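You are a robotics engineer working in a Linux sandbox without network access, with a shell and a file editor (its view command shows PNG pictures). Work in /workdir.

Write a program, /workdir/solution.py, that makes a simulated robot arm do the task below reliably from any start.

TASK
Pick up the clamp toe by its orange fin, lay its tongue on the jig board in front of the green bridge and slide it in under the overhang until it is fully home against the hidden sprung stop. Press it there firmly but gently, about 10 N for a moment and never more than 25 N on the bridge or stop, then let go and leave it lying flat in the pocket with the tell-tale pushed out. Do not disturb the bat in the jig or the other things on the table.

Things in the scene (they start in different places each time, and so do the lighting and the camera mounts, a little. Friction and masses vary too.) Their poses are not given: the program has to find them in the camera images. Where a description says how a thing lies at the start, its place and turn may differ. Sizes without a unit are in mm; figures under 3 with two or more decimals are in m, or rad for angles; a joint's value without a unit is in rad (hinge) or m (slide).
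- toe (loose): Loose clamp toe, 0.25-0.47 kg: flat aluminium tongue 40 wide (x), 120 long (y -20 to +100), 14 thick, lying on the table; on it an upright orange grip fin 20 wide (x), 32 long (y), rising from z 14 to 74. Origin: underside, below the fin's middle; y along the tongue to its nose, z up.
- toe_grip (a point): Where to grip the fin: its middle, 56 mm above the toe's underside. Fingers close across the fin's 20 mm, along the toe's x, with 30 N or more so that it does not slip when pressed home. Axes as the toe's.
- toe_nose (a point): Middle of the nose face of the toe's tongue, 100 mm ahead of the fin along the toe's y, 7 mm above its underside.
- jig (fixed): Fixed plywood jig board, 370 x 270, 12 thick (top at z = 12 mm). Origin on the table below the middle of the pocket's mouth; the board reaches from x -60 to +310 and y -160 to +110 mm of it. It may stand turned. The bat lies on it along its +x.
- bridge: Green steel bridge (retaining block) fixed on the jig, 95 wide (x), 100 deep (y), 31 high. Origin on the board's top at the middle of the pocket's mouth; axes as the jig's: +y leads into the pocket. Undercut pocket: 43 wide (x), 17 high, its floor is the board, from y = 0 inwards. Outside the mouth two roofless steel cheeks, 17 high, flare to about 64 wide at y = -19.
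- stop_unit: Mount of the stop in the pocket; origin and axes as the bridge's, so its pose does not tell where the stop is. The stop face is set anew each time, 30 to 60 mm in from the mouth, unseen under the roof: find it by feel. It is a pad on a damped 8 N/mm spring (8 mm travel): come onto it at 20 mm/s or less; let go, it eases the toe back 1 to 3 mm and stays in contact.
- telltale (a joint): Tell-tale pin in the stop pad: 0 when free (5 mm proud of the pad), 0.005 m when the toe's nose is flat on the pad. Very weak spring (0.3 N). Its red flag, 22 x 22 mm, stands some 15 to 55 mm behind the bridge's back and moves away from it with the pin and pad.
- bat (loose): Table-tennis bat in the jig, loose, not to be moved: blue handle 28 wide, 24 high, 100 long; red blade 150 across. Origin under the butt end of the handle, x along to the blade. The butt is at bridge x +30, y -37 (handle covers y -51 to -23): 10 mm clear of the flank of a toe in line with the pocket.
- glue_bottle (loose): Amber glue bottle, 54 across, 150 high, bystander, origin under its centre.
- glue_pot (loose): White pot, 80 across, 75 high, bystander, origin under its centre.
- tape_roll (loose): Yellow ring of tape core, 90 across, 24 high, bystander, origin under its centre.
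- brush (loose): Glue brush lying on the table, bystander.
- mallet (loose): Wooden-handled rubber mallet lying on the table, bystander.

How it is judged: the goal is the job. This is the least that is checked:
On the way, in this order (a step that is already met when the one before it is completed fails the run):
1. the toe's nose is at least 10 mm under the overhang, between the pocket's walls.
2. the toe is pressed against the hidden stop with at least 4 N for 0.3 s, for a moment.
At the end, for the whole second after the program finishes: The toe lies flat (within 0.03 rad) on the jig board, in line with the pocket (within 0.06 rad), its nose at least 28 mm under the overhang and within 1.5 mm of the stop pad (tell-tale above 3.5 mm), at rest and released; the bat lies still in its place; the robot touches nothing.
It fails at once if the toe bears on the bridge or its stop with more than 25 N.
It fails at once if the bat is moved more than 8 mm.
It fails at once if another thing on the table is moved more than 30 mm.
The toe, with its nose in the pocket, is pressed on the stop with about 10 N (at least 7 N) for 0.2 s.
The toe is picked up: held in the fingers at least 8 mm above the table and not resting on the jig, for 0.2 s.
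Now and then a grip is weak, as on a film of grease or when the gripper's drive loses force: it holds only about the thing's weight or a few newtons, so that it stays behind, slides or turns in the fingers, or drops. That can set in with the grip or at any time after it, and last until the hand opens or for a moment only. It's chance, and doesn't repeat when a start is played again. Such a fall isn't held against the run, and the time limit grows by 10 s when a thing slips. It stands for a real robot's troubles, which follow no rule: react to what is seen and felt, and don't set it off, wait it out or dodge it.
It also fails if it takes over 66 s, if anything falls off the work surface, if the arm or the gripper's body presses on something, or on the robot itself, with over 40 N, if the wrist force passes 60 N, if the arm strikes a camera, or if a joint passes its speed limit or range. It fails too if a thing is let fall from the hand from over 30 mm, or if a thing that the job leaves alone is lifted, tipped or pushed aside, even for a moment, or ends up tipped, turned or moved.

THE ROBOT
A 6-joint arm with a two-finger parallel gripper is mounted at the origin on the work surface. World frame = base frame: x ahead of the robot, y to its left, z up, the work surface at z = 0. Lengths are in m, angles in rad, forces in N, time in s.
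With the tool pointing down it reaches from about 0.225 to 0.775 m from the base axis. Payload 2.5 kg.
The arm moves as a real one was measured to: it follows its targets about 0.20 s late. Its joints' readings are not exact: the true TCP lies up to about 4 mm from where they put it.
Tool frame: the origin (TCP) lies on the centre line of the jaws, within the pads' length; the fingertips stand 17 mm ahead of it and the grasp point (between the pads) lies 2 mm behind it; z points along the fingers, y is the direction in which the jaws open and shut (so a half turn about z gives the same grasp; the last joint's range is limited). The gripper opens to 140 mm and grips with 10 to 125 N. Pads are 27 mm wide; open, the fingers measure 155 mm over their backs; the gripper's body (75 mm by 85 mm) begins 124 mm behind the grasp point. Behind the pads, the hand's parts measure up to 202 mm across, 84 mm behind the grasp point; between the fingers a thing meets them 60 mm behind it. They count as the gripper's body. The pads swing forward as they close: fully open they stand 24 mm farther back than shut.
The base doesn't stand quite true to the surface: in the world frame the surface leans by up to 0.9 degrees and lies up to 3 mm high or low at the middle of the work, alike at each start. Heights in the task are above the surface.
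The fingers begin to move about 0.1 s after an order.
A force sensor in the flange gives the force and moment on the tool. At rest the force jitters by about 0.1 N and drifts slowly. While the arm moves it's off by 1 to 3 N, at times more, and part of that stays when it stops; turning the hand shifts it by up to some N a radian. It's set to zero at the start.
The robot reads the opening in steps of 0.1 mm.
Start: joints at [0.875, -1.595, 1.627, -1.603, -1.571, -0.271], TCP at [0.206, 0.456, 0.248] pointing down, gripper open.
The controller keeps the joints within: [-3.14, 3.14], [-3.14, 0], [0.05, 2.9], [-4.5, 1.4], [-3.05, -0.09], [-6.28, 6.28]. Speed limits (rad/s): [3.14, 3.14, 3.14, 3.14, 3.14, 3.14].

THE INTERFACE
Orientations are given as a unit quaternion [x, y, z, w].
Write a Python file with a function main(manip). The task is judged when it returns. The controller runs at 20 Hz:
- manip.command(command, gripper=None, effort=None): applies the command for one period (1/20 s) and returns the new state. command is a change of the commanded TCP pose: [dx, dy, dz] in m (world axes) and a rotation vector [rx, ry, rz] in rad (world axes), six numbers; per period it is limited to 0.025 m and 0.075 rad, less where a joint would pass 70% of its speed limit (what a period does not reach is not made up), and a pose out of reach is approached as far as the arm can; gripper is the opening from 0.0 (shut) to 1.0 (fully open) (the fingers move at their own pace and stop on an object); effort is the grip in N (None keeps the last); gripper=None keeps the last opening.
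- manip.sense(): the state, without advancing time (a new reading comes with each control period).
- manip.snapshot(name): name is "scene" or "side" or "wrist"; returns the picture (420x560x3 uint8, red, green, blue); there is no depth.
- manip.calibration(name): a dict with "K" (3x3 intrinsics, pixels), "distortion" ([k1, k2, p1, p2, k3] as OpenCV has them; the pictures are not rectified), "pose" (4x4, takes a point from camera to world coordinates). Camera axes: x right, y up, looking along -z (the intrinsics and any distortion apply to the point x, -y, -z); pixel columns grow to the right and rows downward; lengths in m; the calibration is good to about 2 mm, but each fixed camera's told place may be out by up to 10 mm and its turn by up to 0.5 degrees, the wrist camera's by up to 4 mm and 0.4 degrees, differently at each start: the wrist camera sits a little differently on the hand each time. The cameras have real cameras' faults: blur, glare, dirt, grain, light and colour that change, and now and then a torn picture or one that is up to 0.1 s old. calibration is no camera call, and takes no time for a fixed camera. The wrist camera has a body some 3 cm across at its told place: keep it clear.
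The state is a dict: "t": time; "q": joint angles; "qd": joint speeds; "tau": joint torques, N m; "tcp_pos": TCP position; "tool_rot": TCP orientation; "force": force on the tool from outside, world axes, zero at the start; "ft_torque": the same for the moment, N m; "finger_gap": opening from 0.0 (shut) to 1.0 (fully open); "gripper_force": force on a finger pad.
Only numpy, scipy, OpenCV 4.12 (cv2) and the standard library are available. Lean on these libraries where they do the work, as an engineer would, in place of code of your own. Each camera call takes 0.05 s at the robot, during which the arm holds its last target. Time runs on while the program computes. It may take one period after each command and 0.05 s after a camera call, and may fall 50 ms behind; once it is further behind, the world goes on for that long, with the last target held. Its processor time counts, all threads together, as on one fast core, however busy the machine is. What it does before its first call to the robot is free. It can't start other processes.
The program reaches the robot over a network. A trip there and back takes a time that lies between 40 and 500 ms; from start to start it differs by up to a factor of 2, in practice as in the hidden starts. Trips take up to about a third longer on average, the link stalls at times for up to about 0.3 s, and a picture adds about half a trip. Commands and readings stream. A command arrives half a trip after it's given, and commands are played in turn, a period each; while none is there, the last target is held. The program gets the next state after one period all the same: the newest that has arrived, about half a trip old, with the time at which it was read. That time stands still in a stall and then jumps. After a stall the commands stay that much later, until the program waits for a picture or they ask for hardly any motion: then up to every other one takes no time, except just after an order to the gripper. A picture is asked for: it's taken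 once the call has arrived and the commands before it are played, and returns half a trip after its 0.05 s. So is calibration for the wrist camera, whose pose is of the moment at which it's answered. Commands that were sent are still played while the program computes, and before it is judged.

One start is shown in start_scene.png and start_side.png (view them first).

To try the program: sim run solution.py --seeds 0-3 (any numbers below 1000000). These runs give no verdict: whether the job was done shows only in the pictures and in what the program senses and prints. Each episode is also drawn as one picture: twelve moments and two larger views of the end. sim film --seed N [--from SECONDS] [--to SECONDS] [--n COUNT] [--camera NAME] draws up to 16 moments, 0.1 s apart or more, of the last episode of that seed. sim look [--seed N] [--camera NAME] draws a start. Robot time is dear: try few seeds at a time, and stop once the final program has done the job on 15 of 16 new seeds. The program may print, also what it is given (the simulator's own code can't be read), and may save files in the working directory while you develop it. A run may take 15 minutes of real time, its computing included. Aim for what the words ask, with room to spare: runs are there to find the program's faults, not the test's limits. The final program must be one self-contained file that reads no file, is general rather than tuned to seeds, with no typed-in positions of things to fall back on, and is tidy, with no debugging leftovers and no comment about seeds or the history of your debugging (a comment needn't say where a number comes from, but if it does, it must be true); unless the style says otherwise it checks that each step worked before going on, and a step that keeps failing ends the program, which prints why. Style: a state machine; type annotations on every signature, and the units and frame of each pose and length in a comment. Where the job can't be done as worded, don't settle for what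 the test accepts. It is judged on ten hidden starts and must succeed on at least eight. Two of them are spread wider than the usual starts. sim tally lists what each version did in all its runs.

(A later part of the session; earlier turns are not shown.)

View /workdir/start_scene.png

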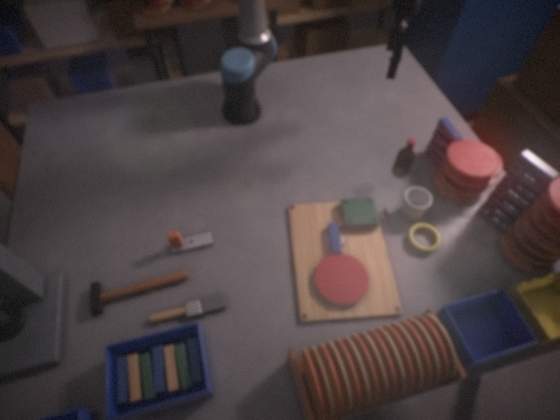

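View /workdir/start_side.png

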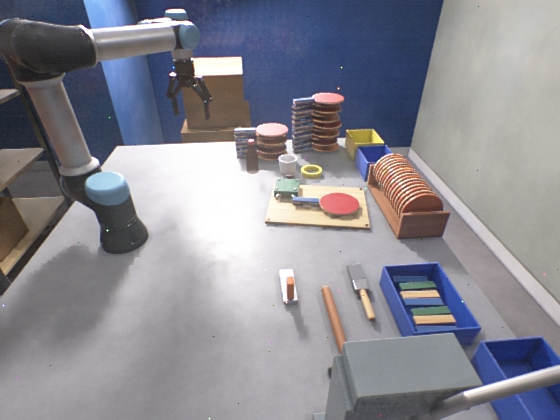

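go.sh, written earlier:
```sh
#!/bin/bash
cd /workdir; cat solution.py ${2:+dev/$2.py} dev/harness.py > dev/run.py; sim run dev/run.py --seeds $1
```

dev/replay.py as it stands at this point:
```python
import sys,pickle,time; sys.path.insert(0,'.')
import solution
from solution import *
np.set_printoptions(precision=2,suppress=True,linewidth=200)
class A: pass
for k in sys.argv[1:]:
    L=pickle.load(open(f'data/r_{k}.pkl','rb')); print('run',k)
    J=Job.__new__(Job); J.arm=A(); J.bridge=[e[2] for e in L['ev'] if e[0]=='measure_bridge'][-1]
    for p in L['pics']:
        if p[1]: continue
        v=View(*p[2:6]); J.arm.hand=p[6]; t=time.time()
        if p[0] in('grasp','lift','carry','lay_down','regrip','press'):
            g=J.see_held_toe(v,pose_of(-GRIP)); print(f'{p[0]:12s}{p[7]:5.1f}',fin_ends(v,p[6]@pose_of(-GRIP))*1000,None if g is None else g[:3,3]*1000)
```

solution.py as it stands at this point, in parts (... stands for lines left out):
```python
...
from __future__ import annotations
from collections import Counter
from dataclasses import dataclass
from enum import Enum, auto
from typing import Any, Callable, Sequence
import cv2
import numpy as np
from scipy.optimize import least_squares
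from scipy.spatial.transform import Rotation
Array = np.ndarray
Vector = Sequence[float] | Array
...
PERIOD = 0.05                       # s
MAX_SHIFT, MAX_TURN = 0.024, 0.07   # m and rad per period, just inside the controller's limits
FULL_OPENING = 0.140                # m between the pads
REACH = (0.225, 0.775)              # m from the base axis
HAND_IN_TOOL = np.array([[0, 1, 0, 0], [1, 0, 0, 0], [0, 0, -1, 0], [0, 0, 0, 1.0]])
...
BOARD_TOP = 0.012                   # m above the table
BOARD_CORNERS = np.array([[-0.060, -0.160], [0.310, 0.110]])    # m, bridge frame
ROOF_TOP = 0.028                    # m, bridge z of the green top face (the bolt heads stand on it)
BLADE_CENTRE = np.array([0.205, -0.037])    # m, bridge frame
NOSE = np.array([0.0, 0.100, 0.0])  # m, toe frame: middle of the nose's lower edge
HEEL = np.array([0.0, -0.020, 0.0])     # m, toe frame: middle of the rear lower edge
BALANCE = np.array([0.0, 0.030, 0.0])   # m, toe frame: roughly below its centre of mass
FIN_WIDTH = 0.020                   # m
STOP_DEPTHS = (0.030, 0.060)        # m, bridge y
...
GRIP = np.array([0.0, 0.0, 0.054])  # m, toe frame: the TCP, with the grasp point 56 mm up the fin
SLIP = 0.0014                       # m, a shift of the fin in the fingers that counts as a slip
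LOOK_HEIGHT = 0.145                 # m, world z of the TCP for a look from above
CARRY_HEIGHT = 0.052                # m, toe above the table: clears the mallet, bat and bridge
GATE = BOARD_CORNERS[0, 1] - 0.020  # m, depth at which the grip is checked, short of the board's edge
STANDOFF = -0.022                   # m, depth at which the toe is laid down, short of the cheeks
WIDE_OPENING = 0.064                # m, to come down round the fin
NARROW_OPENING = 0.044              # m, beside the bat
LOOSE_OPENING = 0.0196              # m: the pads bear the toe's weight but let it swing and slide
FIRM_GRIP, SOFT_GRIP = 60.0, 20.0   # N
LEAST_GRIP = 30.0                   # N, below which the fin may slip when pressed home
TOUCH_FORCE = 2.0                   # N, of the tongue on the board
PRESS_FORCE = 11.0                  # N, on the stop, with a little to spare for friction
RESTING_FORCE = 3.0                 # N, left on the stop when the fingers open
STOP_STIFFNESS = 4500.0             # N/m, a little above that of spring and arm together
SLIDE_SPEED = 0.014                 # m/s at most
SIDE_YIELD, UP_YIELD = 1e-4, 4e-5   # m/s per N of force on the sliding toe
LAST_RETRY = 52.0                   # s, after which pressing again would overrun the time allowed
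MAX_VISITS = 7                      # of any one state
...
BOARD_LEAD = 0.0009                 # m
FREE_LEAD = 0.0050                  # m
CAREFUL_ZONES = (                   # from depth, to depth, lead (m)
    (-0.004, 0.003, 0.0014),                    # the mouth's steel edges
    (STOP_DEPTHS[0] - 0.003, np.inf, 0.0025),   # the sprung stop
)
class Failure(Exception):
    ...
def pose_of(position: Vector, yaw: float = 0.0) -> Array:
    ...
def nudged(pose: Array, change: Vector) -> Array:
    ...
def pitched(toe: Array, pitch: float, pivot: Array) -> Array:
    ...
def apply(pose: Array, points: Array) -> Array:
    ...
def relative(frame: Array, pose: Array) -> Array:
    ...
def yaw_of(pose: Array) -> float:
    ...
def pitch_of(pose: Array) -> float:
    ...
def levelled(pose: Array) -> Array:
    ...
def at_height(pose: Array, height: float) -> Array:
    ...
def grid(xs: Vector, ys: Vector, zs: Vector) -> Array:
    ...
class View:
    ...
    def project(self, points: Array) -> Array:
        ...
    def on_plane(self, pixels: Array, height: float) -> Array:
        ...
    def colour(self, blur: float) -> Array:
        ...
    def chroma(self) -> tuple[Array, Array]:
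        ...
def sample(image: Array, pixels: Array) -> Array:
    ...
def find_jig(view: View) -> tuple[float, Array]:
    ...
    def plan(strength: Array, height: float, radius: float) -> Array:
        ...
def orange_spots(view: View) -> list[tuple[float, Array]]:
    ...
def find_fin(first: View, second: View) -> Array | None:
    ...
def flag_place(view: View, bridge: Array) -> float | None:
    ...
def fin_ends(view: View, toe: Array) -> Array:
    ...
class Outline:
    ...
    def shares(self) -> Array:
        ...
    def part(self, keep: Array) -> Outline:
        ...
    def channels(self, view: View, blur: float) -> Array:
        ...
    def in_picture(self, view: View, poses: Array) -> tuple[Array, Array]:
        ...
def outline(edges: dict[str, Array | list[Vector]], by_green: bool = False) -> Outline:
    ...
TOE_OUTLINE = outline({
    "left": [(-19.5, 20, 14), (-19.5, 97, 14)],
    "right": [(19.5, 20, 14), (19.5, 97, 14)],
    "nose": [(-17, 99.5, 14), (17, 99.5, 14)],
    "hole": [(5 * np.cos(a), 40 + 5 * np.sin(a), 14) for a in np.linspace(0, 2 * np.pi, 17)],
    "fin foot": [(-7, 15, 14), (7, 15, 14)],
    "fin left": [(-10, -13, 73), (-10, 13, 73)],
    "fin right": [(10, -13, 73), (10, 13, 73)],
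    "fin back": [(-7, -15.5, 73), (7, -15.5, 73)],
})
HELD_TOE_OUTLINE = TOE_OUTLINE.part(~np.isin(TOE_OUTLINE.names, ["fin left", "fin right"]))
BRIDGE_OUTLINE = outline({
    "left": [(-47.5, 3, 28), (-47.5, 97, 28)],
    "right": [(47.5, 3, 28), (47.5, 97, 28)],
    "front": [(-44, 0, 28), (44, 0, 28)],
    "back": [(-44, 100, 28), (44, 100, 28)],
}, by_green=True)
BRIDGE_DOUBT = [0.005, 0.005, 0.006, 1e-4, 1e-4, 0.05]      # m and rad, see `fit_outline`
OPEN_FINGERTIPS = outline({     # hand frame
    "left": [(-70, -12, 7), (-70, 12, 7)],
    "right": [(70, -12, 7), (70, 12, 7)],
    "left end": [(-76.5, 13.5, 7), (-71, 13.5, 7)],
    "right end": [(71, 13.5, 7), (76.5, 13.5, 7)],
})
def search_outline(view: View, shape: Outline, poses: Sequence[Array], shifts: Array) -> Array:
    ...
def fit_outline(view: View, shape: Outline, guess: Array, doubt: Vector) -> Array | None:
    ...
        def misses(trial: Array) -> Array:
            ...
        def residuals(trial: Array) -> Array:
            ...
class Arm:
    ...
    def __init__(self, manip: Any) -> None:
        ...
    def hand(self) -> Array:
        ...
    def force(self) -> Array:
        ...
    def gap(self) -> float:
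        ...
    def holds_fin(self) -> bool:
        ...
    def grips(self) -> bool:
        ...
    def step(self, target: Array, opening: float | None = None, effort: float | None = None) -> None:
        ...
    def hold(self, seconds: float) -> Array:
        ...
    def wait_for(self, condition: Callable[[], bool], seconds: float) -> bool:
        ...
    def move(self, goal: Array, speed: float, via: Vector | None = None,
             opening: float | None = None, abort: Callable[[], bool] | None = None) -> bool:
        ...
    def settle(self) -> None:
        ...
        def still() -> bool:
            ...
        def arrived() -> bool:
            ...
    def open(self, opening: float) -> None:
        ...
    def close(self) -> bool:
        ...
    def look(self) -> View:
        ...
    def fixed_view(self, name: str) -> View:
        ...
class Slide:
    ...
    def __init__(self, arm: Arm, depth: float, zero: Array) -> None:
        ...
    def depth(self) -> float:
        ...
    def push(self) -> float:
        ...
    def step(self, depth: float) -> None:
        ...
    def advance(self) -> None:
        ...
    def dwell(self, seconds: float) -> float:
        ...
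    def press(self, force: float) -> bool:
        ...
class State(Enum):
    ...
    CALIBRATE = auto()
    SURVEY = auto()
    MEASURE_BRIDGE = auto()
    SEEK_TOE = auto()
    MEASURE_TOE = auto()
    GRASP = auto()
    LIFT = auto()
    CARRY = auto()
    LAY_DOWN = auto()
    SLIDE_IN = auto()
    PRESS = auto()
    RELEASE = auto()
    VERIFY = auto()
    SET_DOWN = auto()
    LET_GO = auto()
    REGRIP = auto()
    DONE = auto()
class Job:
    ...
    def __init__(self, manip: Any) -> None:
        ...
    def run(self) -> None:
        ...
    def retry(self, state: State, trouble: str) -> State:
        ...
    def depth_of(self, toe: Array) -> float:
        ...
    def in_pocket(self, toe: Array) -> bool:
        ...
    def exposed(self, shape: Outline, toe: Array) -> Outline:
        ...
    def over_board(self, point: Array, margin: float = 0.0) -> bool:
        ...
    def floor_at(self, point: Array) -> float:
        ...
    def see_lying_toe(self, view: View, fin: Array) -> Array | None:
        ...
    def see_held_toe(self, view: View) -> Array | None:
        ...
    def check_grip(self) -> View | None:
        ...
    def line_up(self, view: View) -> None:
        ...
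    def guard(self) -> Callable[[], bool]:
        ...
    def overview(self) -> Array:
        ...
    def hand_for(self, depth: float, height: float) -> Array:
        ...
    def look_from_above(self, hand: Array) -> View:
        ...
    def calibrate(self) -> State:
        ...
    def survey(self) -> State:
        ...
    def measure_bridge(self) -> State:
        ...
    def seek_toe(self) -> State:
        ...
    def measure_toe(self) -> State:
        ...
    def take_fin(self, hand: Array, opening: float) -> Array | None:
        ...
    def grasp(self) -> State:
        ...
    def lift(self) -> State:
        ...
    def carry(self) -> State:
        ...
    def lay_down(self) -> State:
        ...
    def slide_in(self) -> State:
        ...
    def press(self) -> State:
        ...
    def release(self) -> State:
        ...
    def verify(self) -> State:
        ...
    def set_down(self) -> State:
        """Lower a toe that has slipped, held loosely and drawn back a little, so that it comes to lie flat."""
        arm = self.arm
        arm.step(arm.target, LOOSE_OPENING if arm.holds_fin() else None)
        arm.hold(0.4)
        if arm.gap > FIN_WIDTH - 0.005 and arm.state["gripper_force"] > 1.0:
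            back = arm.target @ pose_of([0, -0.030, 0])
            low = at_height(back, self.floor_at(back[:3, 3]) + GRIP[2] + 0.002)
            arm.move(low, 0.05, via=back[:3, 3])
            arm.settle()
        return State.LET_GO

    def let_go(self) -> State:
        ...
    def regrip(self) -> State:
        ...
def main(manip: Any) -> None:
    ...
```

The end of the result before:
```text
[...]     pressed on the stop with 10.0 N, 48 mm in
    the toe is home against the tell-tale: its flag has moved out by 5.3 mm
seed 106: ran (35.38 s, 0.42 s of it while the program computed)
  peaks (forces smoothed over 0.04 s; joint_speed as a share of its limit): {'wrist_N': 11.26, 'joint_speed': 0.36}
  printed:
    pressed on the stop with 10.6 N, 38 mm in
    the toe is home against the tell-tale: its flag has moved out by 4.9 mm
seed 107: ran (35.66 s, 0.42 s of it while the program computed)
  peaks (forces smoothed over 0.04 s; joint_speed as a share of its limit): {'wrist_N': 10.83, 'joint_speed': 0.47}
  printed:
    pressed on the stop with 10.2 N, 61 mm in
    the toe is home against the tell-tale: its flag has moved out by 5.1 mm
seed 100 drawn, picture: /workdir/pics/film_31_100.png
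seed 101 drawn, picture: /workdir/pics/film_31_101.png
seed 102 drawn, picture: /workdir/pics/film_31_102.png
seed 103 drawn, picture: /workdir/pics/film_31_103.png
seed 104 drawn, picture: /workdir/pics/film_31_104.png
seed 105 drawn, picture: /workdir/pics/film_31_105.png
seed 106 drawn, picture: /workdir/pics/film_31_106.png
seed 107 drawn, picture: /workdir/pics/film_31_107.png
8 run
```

```bash
cd /workdir; sim film --seed 104 --from 11 --to 17.5 --n 16 --camera side; sim film --seed 104 --from 11 --to 17.5 --n 16 --camera wrist; ls -t pics | head -3
```

```text
picture: /workdir/pics/part_1_104.png
picture: /workdir/pics/part_2_104.png
part_2_104.png
part_1_104.png
film_31_107.png
```

View /workdir/pics/part_1_104.png

View /workdir/pics/part_2_104.png

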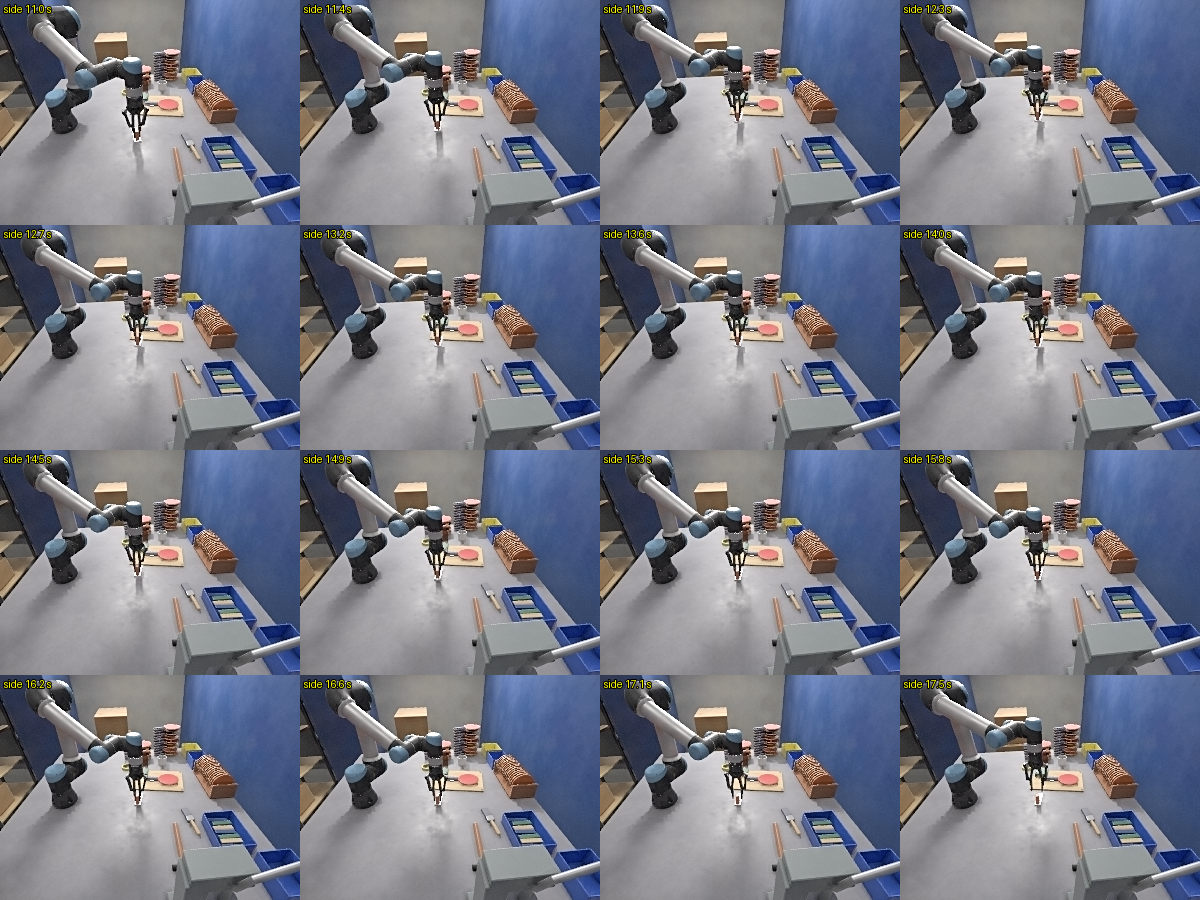

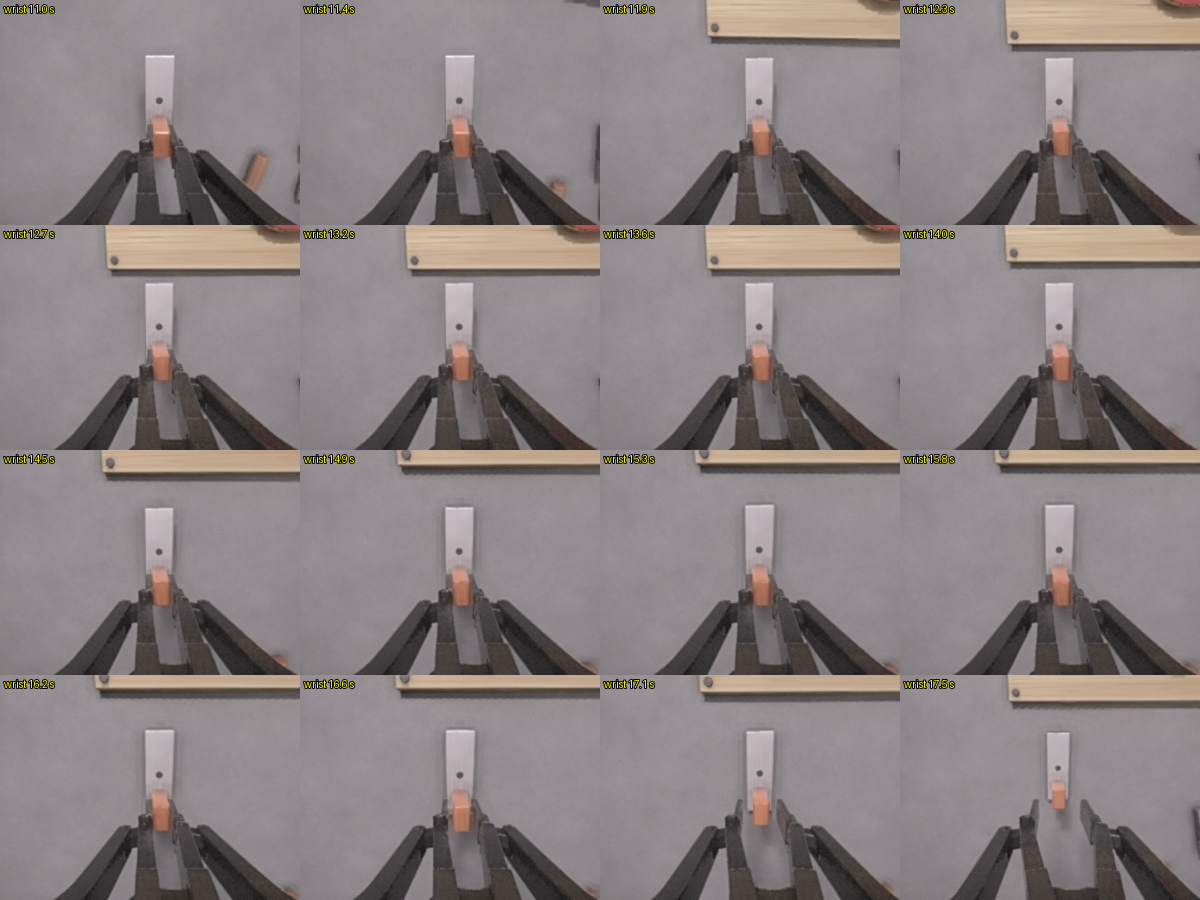

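```bash
cd /workdir; python3 - <<'E'
exec(open('dev/ed.py').read())
rep('''GRIP[2] + 0.002)
            arm.move(low, 0.05, via=back[:3, 3])
            arm.settle()''','''GRIP[2] + 0.006)
            arm.move(low, 0.05, via=back[:3, 3])
            arm.hold(0.4)''')
save()
E
sim run solution.py --seeds 200-207 | grep -v drawn
```

```text
seed 200: ran (33.65 s, 0.33 s of it while the program computed)
  peaks (forces smoothed over 0.04 s; joint_speed as a share of its limit): {'wrist_N': 10.77, 'joint_speed': 0.33}
  printed:
    pressed on the stop with 10.4 N, 44 mm in
    the toe is home against the tell-tale: its flag has moved out by 4.8 mm
seed 201: ran (35.65 s, 0.33 s of it while the program computed)
  peaks (forces smoothed over 0.04 s; joint_speed as a share of its limit): {'wrist_N': 11.27, 'joint_speed': 0.38}
  printed:
    pressed on the stop with 10.4 N, 49 mm in
    the toe is home against the tell-tale: its flag has moved out by 4.9 mm
seed 202: ran (35.13 s, 0.33 s of it while the program computed)
  peaks (forces smoothed over 0.04 s; joint_speed as a share of its limit): {'wrist_N': 11.21, 'joint_speed': 0.41}
  printed:
    pressed on the stop with 10.6 N, 58 mm in
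    the toe is home against the tell-tale: its flag has moved out by 5.1 mm
seed 203: ran (33.26 s, 0.38 s of it while the program computed)
  peaks (forces smoothed over 0.04 s; joint_speed as a share of its limit): {'wrist_N': 11.4, 'joint_speed': 0.35}
  printed:
    pressed on the stop with 10.3 N, 45 mm in
    the toe is home against the tell-tale: its flag has moved out by 5.2 mm
seed 204: ran (32.17 s, 0.47 s of it while the program computed)
  peaks (forces smoothed over 0.04 s; joint_speed as a share of its limit): {'wrist_N': 11.07, 'joint_speed': 0.28}
  printed:
    pressed on the stop with 10.3 N, 40 mm in
    the toe is home against the tell-tale: its flag has moved out by 5.0 mm
seed 205: ran (32.05 s, 0.35 s of it while the program computed)
  peaks (forces smoothed over 0.04 s; joint_speed as a share of its limit): {'wrist_N': 11.05, 'joint_speed': 0.34}
  printed:
    pressed on the stop with 10.1 N, 36 mm in
    the toe is home against the tell-tale: its flag has moved out by 5.1 mm
seed 206: ran (36.59 s, 0.34 s of it while the program computed)
  peaks (forces smoothed over 0.04 s; joint_speed as a share of its limit): {'wrist_N': 10.96, 'joint_speed': 0.41}
  printed:
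    pressed on the stop with 10.2 N, 58 mm in
    the toe is home against the tell-tale: its flag has moved out by 4.5 mm
seed 207: ran (33.02 s, 0.4 s of it while the program computed)
  peaks (forces smoothed over 0.04 s; joint_speed as a share of its limit): {'wrist_N': 20.98, 'joint_speed': 0.39}
  printed:
    pressed on the stop with 10.3 N, 41 mm in
    the toe is home against the tell-tale: its flag has moved out by 5.2 mm
8 run
```

```bash
cd /workdir; sim run solution.py --seeds 208-215 | grep -v drawn; sim tally | tail -8; ls pics | grep _20[67]
```

```text
seed 208: ran (35.24 s, 0.38 s of it while the program computed)
  peaks (forces smoothed over 0.04 s; joint_speed as a share of its limit): {'wrist_N': 11.28, 'joint_speed': 0.43}
  printed:
    pressed on the stop with 10.4 N, 61 mm in
    the toe is home against the tell-tale: its flag has moved out by 5.1 mm
seed 209: ran (34.29 s, 0.52 s of it while the program computed)
  peaks (forces smoothed over 0.04 s; joint_speed as a share of its limit): {'wrist_N': 11.57, 'joint_speed': 0.38}
  printed:
    pressed on the stop with 9.9 N, 53 mm in
    the toe is home against the tell-tale: its flag has moved out by 4.9 mm
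seed 210: ran (35.24 s, 0.39 s of it while the program computed)
  peaks (forces smoothed over 0.04 s; joint_speed as a share of its limit): {'wrist_N': 10.97, 'joint_speed': 0.44}
  printed:
    pressed on the stop with 10.1 N, 46 mm in
    the toe is home against the tell-tale: its flag has moved out by 5.1 mm
seed 211: ran (34.2 s, 0.42 s of it while the program computed)
  peaks (forces smoothed over 0.04 s; joint_speed as a share of its limit): {'wrist_N': 10.8, 'joint_speed': 0.42}
  printed:
    pressed on the stop with 10.3 N, 49 mm in
    the toe is home against the tell-tale: its flag has moved out by 5.5 mm
seed 212: ran (35.53 s, 0.4 s of it while the program computed)
  peaks (forces smoothed over 0.04 s; joint_speed as a share of its limit): {'wrist_N': 11.13, 'joint_speed': 0.45}
  printed:
    pressed on the stop with 10.1 N, 51 mm in
    the toe is home against the tell-tale: its flag has moved out by 4.6 mm
seed 213: ran (32.59 s, 0.39 s of it while the program computed)
  peaks (forces smoothed over 0.04 s; joint_speed as a share of its limit): {'wrist_N': 11.65, 'joint_speed': 0.4}
  printed:
    pressed on the stop with 10.4 N, 35 mm in
    the toe is home against the tell-tale: its flag has moved out by 5.1 mm
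seed 214: ran (50.11 s, 0.78 s of it while the program computed)
  peaks (forces smoothed over 0.04 s; joint_speed as a share of its limit): {'wrist_N': 11.19, 'joint_speed': 0.46}
  printed:
    13.3 s: the toe slipped or caught over the board
    20.4 s: the grip on the fin is not sound
    25.6 s: the grip on the fin is not sound
    pressed on the stop with 10.4 N, 34 mm in
    the toe is home against the tell-tale: its flag has moved out by 4.4 mm
seed 215: ran (37.18 s, 0.52 s of it while the program computed)
  peaks (forces smoothed over 0.04 s; joint_speed as a share of its limit): {'wrist_N': 11.06, 'joint_speed': 0.39}
  printed:
    pressed on the stop with 10.5 N, 50 mm in
    the toe is home against the tell-tale: its flag has moved out by 4.5 mm
8 run
version 10, dev/run.py: 1 runs, on seeds 8; peak wrist force 4 N, highest fall 2 mm, largest shift of a thing to be left alone 0 mm
version 11, dev/run.py: 1 runs, on seeds 9; peak wrist force 11 N, highest fall 0 mm, largest shift of a thing to be left alone 0 mm
version 12, dev/run.py: 1 runs, on seeds 7; peak wrist force 12 N, highest fall 37 mm, largest shift of a thing to be left alone 0 mm
version 13, dev/run.py: 1 runs, on seeds 8; peak wrist force 11 N, highest fall 0 mm, largest shift of a thing to be left alone 0 mm
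version 14, dev/run.py: 1 runs, on seeds 12; peak wrist force 12 N, highest fall 0 mm, largest shift of a thing to be left alone 0 mm
version 15, dev/run.py: 3 runs, on seeds 22,29,31; peak wrist force 11 N, highest fall 0 mm, largest shift of a thing to be left alone 0 mm
version 16, solution.py: 8 runs, on seeds 100-107; peak wrist force 25 N, highest fall 0 mm, largest shift of a thing to be left alone 0 mm
version 17, solution.py as it stands: 16 runs, on seeds 200-215; peak wrist force 21 N, highest fall 1 mm, largest shift of a thing to be left alone 0 mm
film_39_206.png
film_39_207.png
```

```bash
cd /workdir; sim film --seed 214 --from 12 --to 31 --n 16 --camera wrist; sim film --seed 207 --from 7 --to 22 --n 16 --camera wrist; sim tally | head -12
```

View /workdir/pics/part_3_214.png

View /workdir/pics/part_4_207.png

```text
picture: /workdir/pics/part_3_214.png
picture: /workdir/pics/part_4_207.png
versions 1-5: 11 runs
version 6, dev/run.py: 1 runs, on seeds 7; peak wrist force 64 N, highest fall 31 mm, largest shift of a thing to be left alone 0 mm
version 7, dev/run.py: 1 runs, on seeds 8; peak wrist force 55 N, highest fall 10 mm, largest shift of a thing to be left alone 0 mm
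version 8, dev/run.py: 1 runs, on seeds 9; peak wrist force 6 N, highest fall 1 mm, largest shift of a thing to be left alone 0 mm
version 9, dev/run.py: 1 runs, on seeds 7; peak wrist force 12 N, highest fall 16 mm, largest shift of a thing to be left alone 0 mm
version 10, dev/run.py: 1 runs, on seeds 8; peak wrist force 4 N, highest fall 2 mm, largest shift of a thing to be left alone 0 mm
version 11, dev/run.py: 1 runs, on seeds 9; peak wrist force 11 N, highest fall 0 mm, largest shift of a thing to be left alone 0 mm
version 12, dev/run.py: 1 runs, on seeds 7; peak wrist force 12 N, highest fall 37 mm, largest shift of a thing to be left alone 0 mm
version 13, dev/run.py: 1 runs, on seeds 8; peak wrist force 11 N, highest fall 0 mm, largest shift of a thing to be left alone 0 mm
version 14, dev/run.py: 1 runs, on seeds 12; peak wrist force 12 N, highest fall 0 mm, largest shift of a thing to be left alone 0 mm
version 15, dev/run.py: 3 runs, on seeds 22,29,31; peak wrist force 11 N, highest fall 0 mm, largest shift of a thing to be left alone 0 mm
version 16, solution.py: 8 runs, on seeds 100-107; peak wrist force 25 N, highest fall 0 mm, largest shift of a thing to be left alone 0 mm
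```

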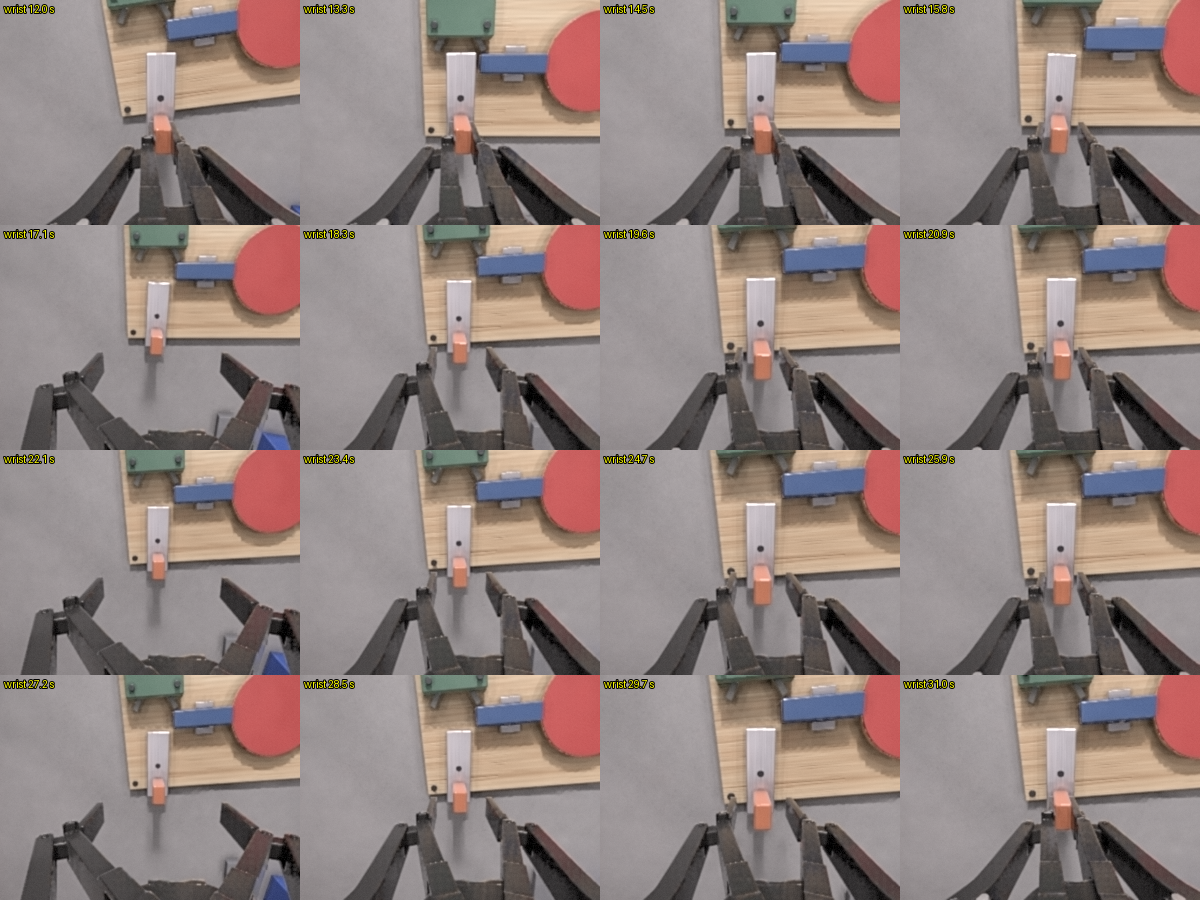

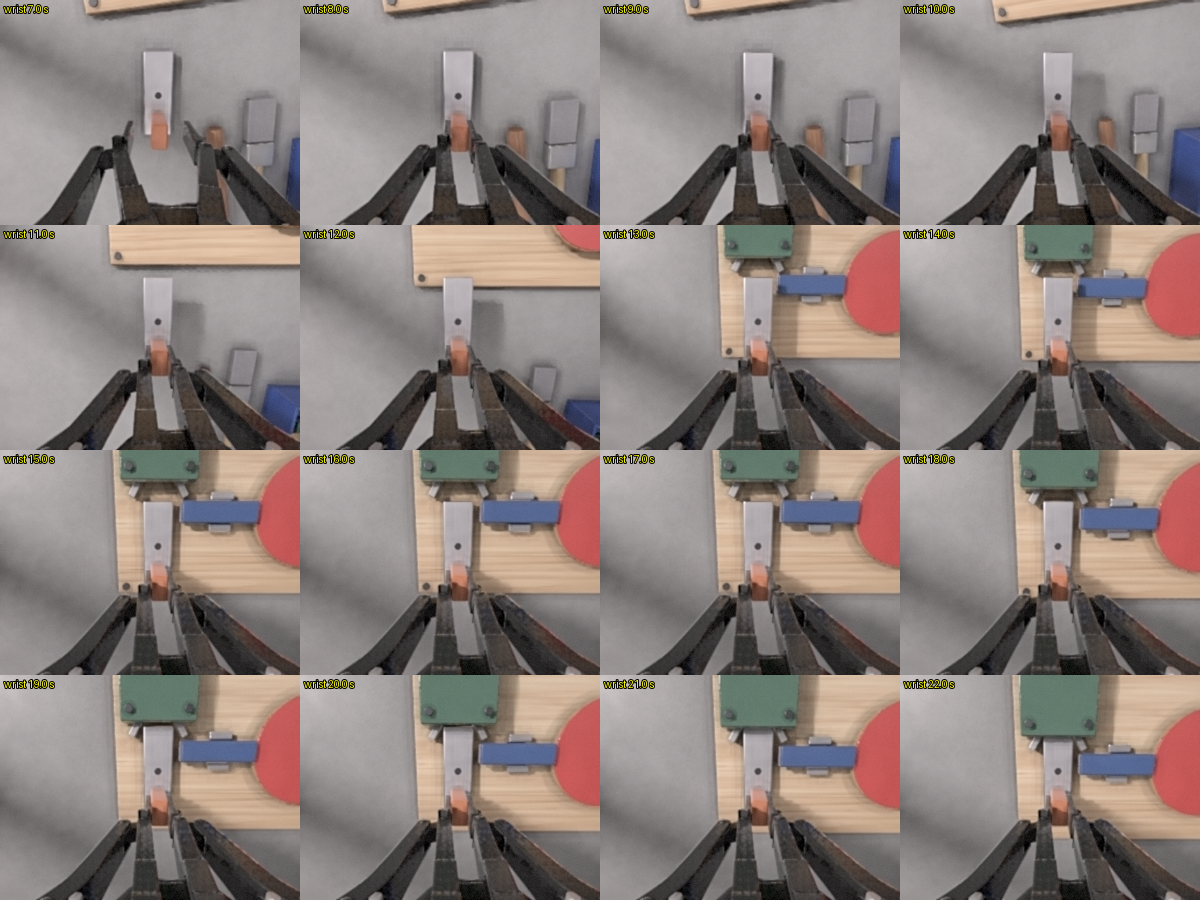

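```bash
cd /workdir; dev/go.sh 214 | grep -e ' s: ' -e seed -e data/ -e measure_toe; dev/go.sh 207 | grep -e seed -e peaks -e lay_down -e data/; sed -i 's/g=J.see_held_toe(v,pose_of(-GRIP));/J.grip=pose_of(-GRIP); g=J.see_held_toe(v);/' dev/replay.py; python3 dev/replay.py 18; python3 dev/plot.py t 6 32 19; python3 dev/plot.py f 18 measure_toe grasp
```

View /workdir/m1.png

View /workdir/m2.png

```text
seed 214: ran (55.37 s, 1.3 s of it while the program computed)
      [5.7] measure_toe [ 576.9  -227.22   -5.51] -0.3515 p -0.000
    13.3 s: the toe slipped or caught over the board
      [17.5] measure_toe [498.69 -90.92   4.44] 0.1803 p -0.000
    22.1 s: the toe slipped as it was lifted
      [26.5] measure_toe [ 509.08 -138.33    2.45] 0.1448 p 0.160
    29.6 s: the grip on the fin is not sound
      [31.6] measure_toe [ 509.24 -138.71   -3.76] 0.1384 p 0.190
    34.6 s: the grip on the fin is not sound
      [36.6] measure_toe [ 509.52 -139.37   -4.65] 0.1323 p 0.190
    39.6 s: the grip on the fin is not sound
      [41.6] measure_toe [ 509.14 -138.86    5.26] 0.1224 p 0.130
    46.3 s: the toe slipped as it was lifted
      [50.7] measure_toe [ 513.58 -167.8    -3.19] 0.1103 p 0.190
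    53.7 s: the grip on the fin is not sound
    data/r_18.pkl
seed 214 drawn, picture: /workdir/pics/film_48_214.png
seed 207: ran (31.64 s, 0.47 s of it while the program computed)
  peaks (forces smoothed over 0.04 s; joint_speed as a share of its limit): {'wrist_N': 11.32, 'joint_speed': 0.38}
      [16.4] lay_down grip [  0.26   0.64 -56.7 ] nose [  0.27 100.64 -56.68] y -0.0001 p 0.000 br [550.68  89.41   3.7 ] h 1.0
    data/r_19.pkl
seed 207 drawn, picture: /workdir/pics/film_49_207.png
run 18
grasp         8.7 [1.   1.25] [  0.2    0.88 -53.02]
lift         10.4 [1.25 1.25] [  0.16   0.49 -53.98]
carry        13.1 [4.75 0.5 ] [  0.21   0.93 -52.7 ]
carry        13.3 [4.75 0.5 ] [  0.2    0.93 -52.69]
grasp        20.3 [nan  0.] [  0.33   0.54 -55.92]
grasp        20.6 [4.75 0.  ] [  0.33   0.64 -55.75]
lift         22.1 [-7. nan] None
grasp        29.4 [ nan 1.25] [  0.52   5.61 -57.33]
grasp        29.6 [ nan 1.25] [  0.53   5.57 -57.5 ]
grasp        34.4 [  nan -0.25] None
grasp        34.6 [  nan -0.25] None
grasp        39.3 [  nan -0.25] None
grasp        39.6 [  nan -0.25] None
grasp        44.7 [ nan 1.25] [ -0.68   5.61 -46.05]
lift         46.1 [ nan 1.25] [ -0.63   5.6  -46.01]
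lift         46.3 [ nan 1.25] [ -0.63   5.64 -46.31]
grasp        53.4 [  nan -0.75] [  0.16   4.7  -49.12]
grasp        53.7 [  nan -0.75] [ -0.09   4.97 -45.58]
```

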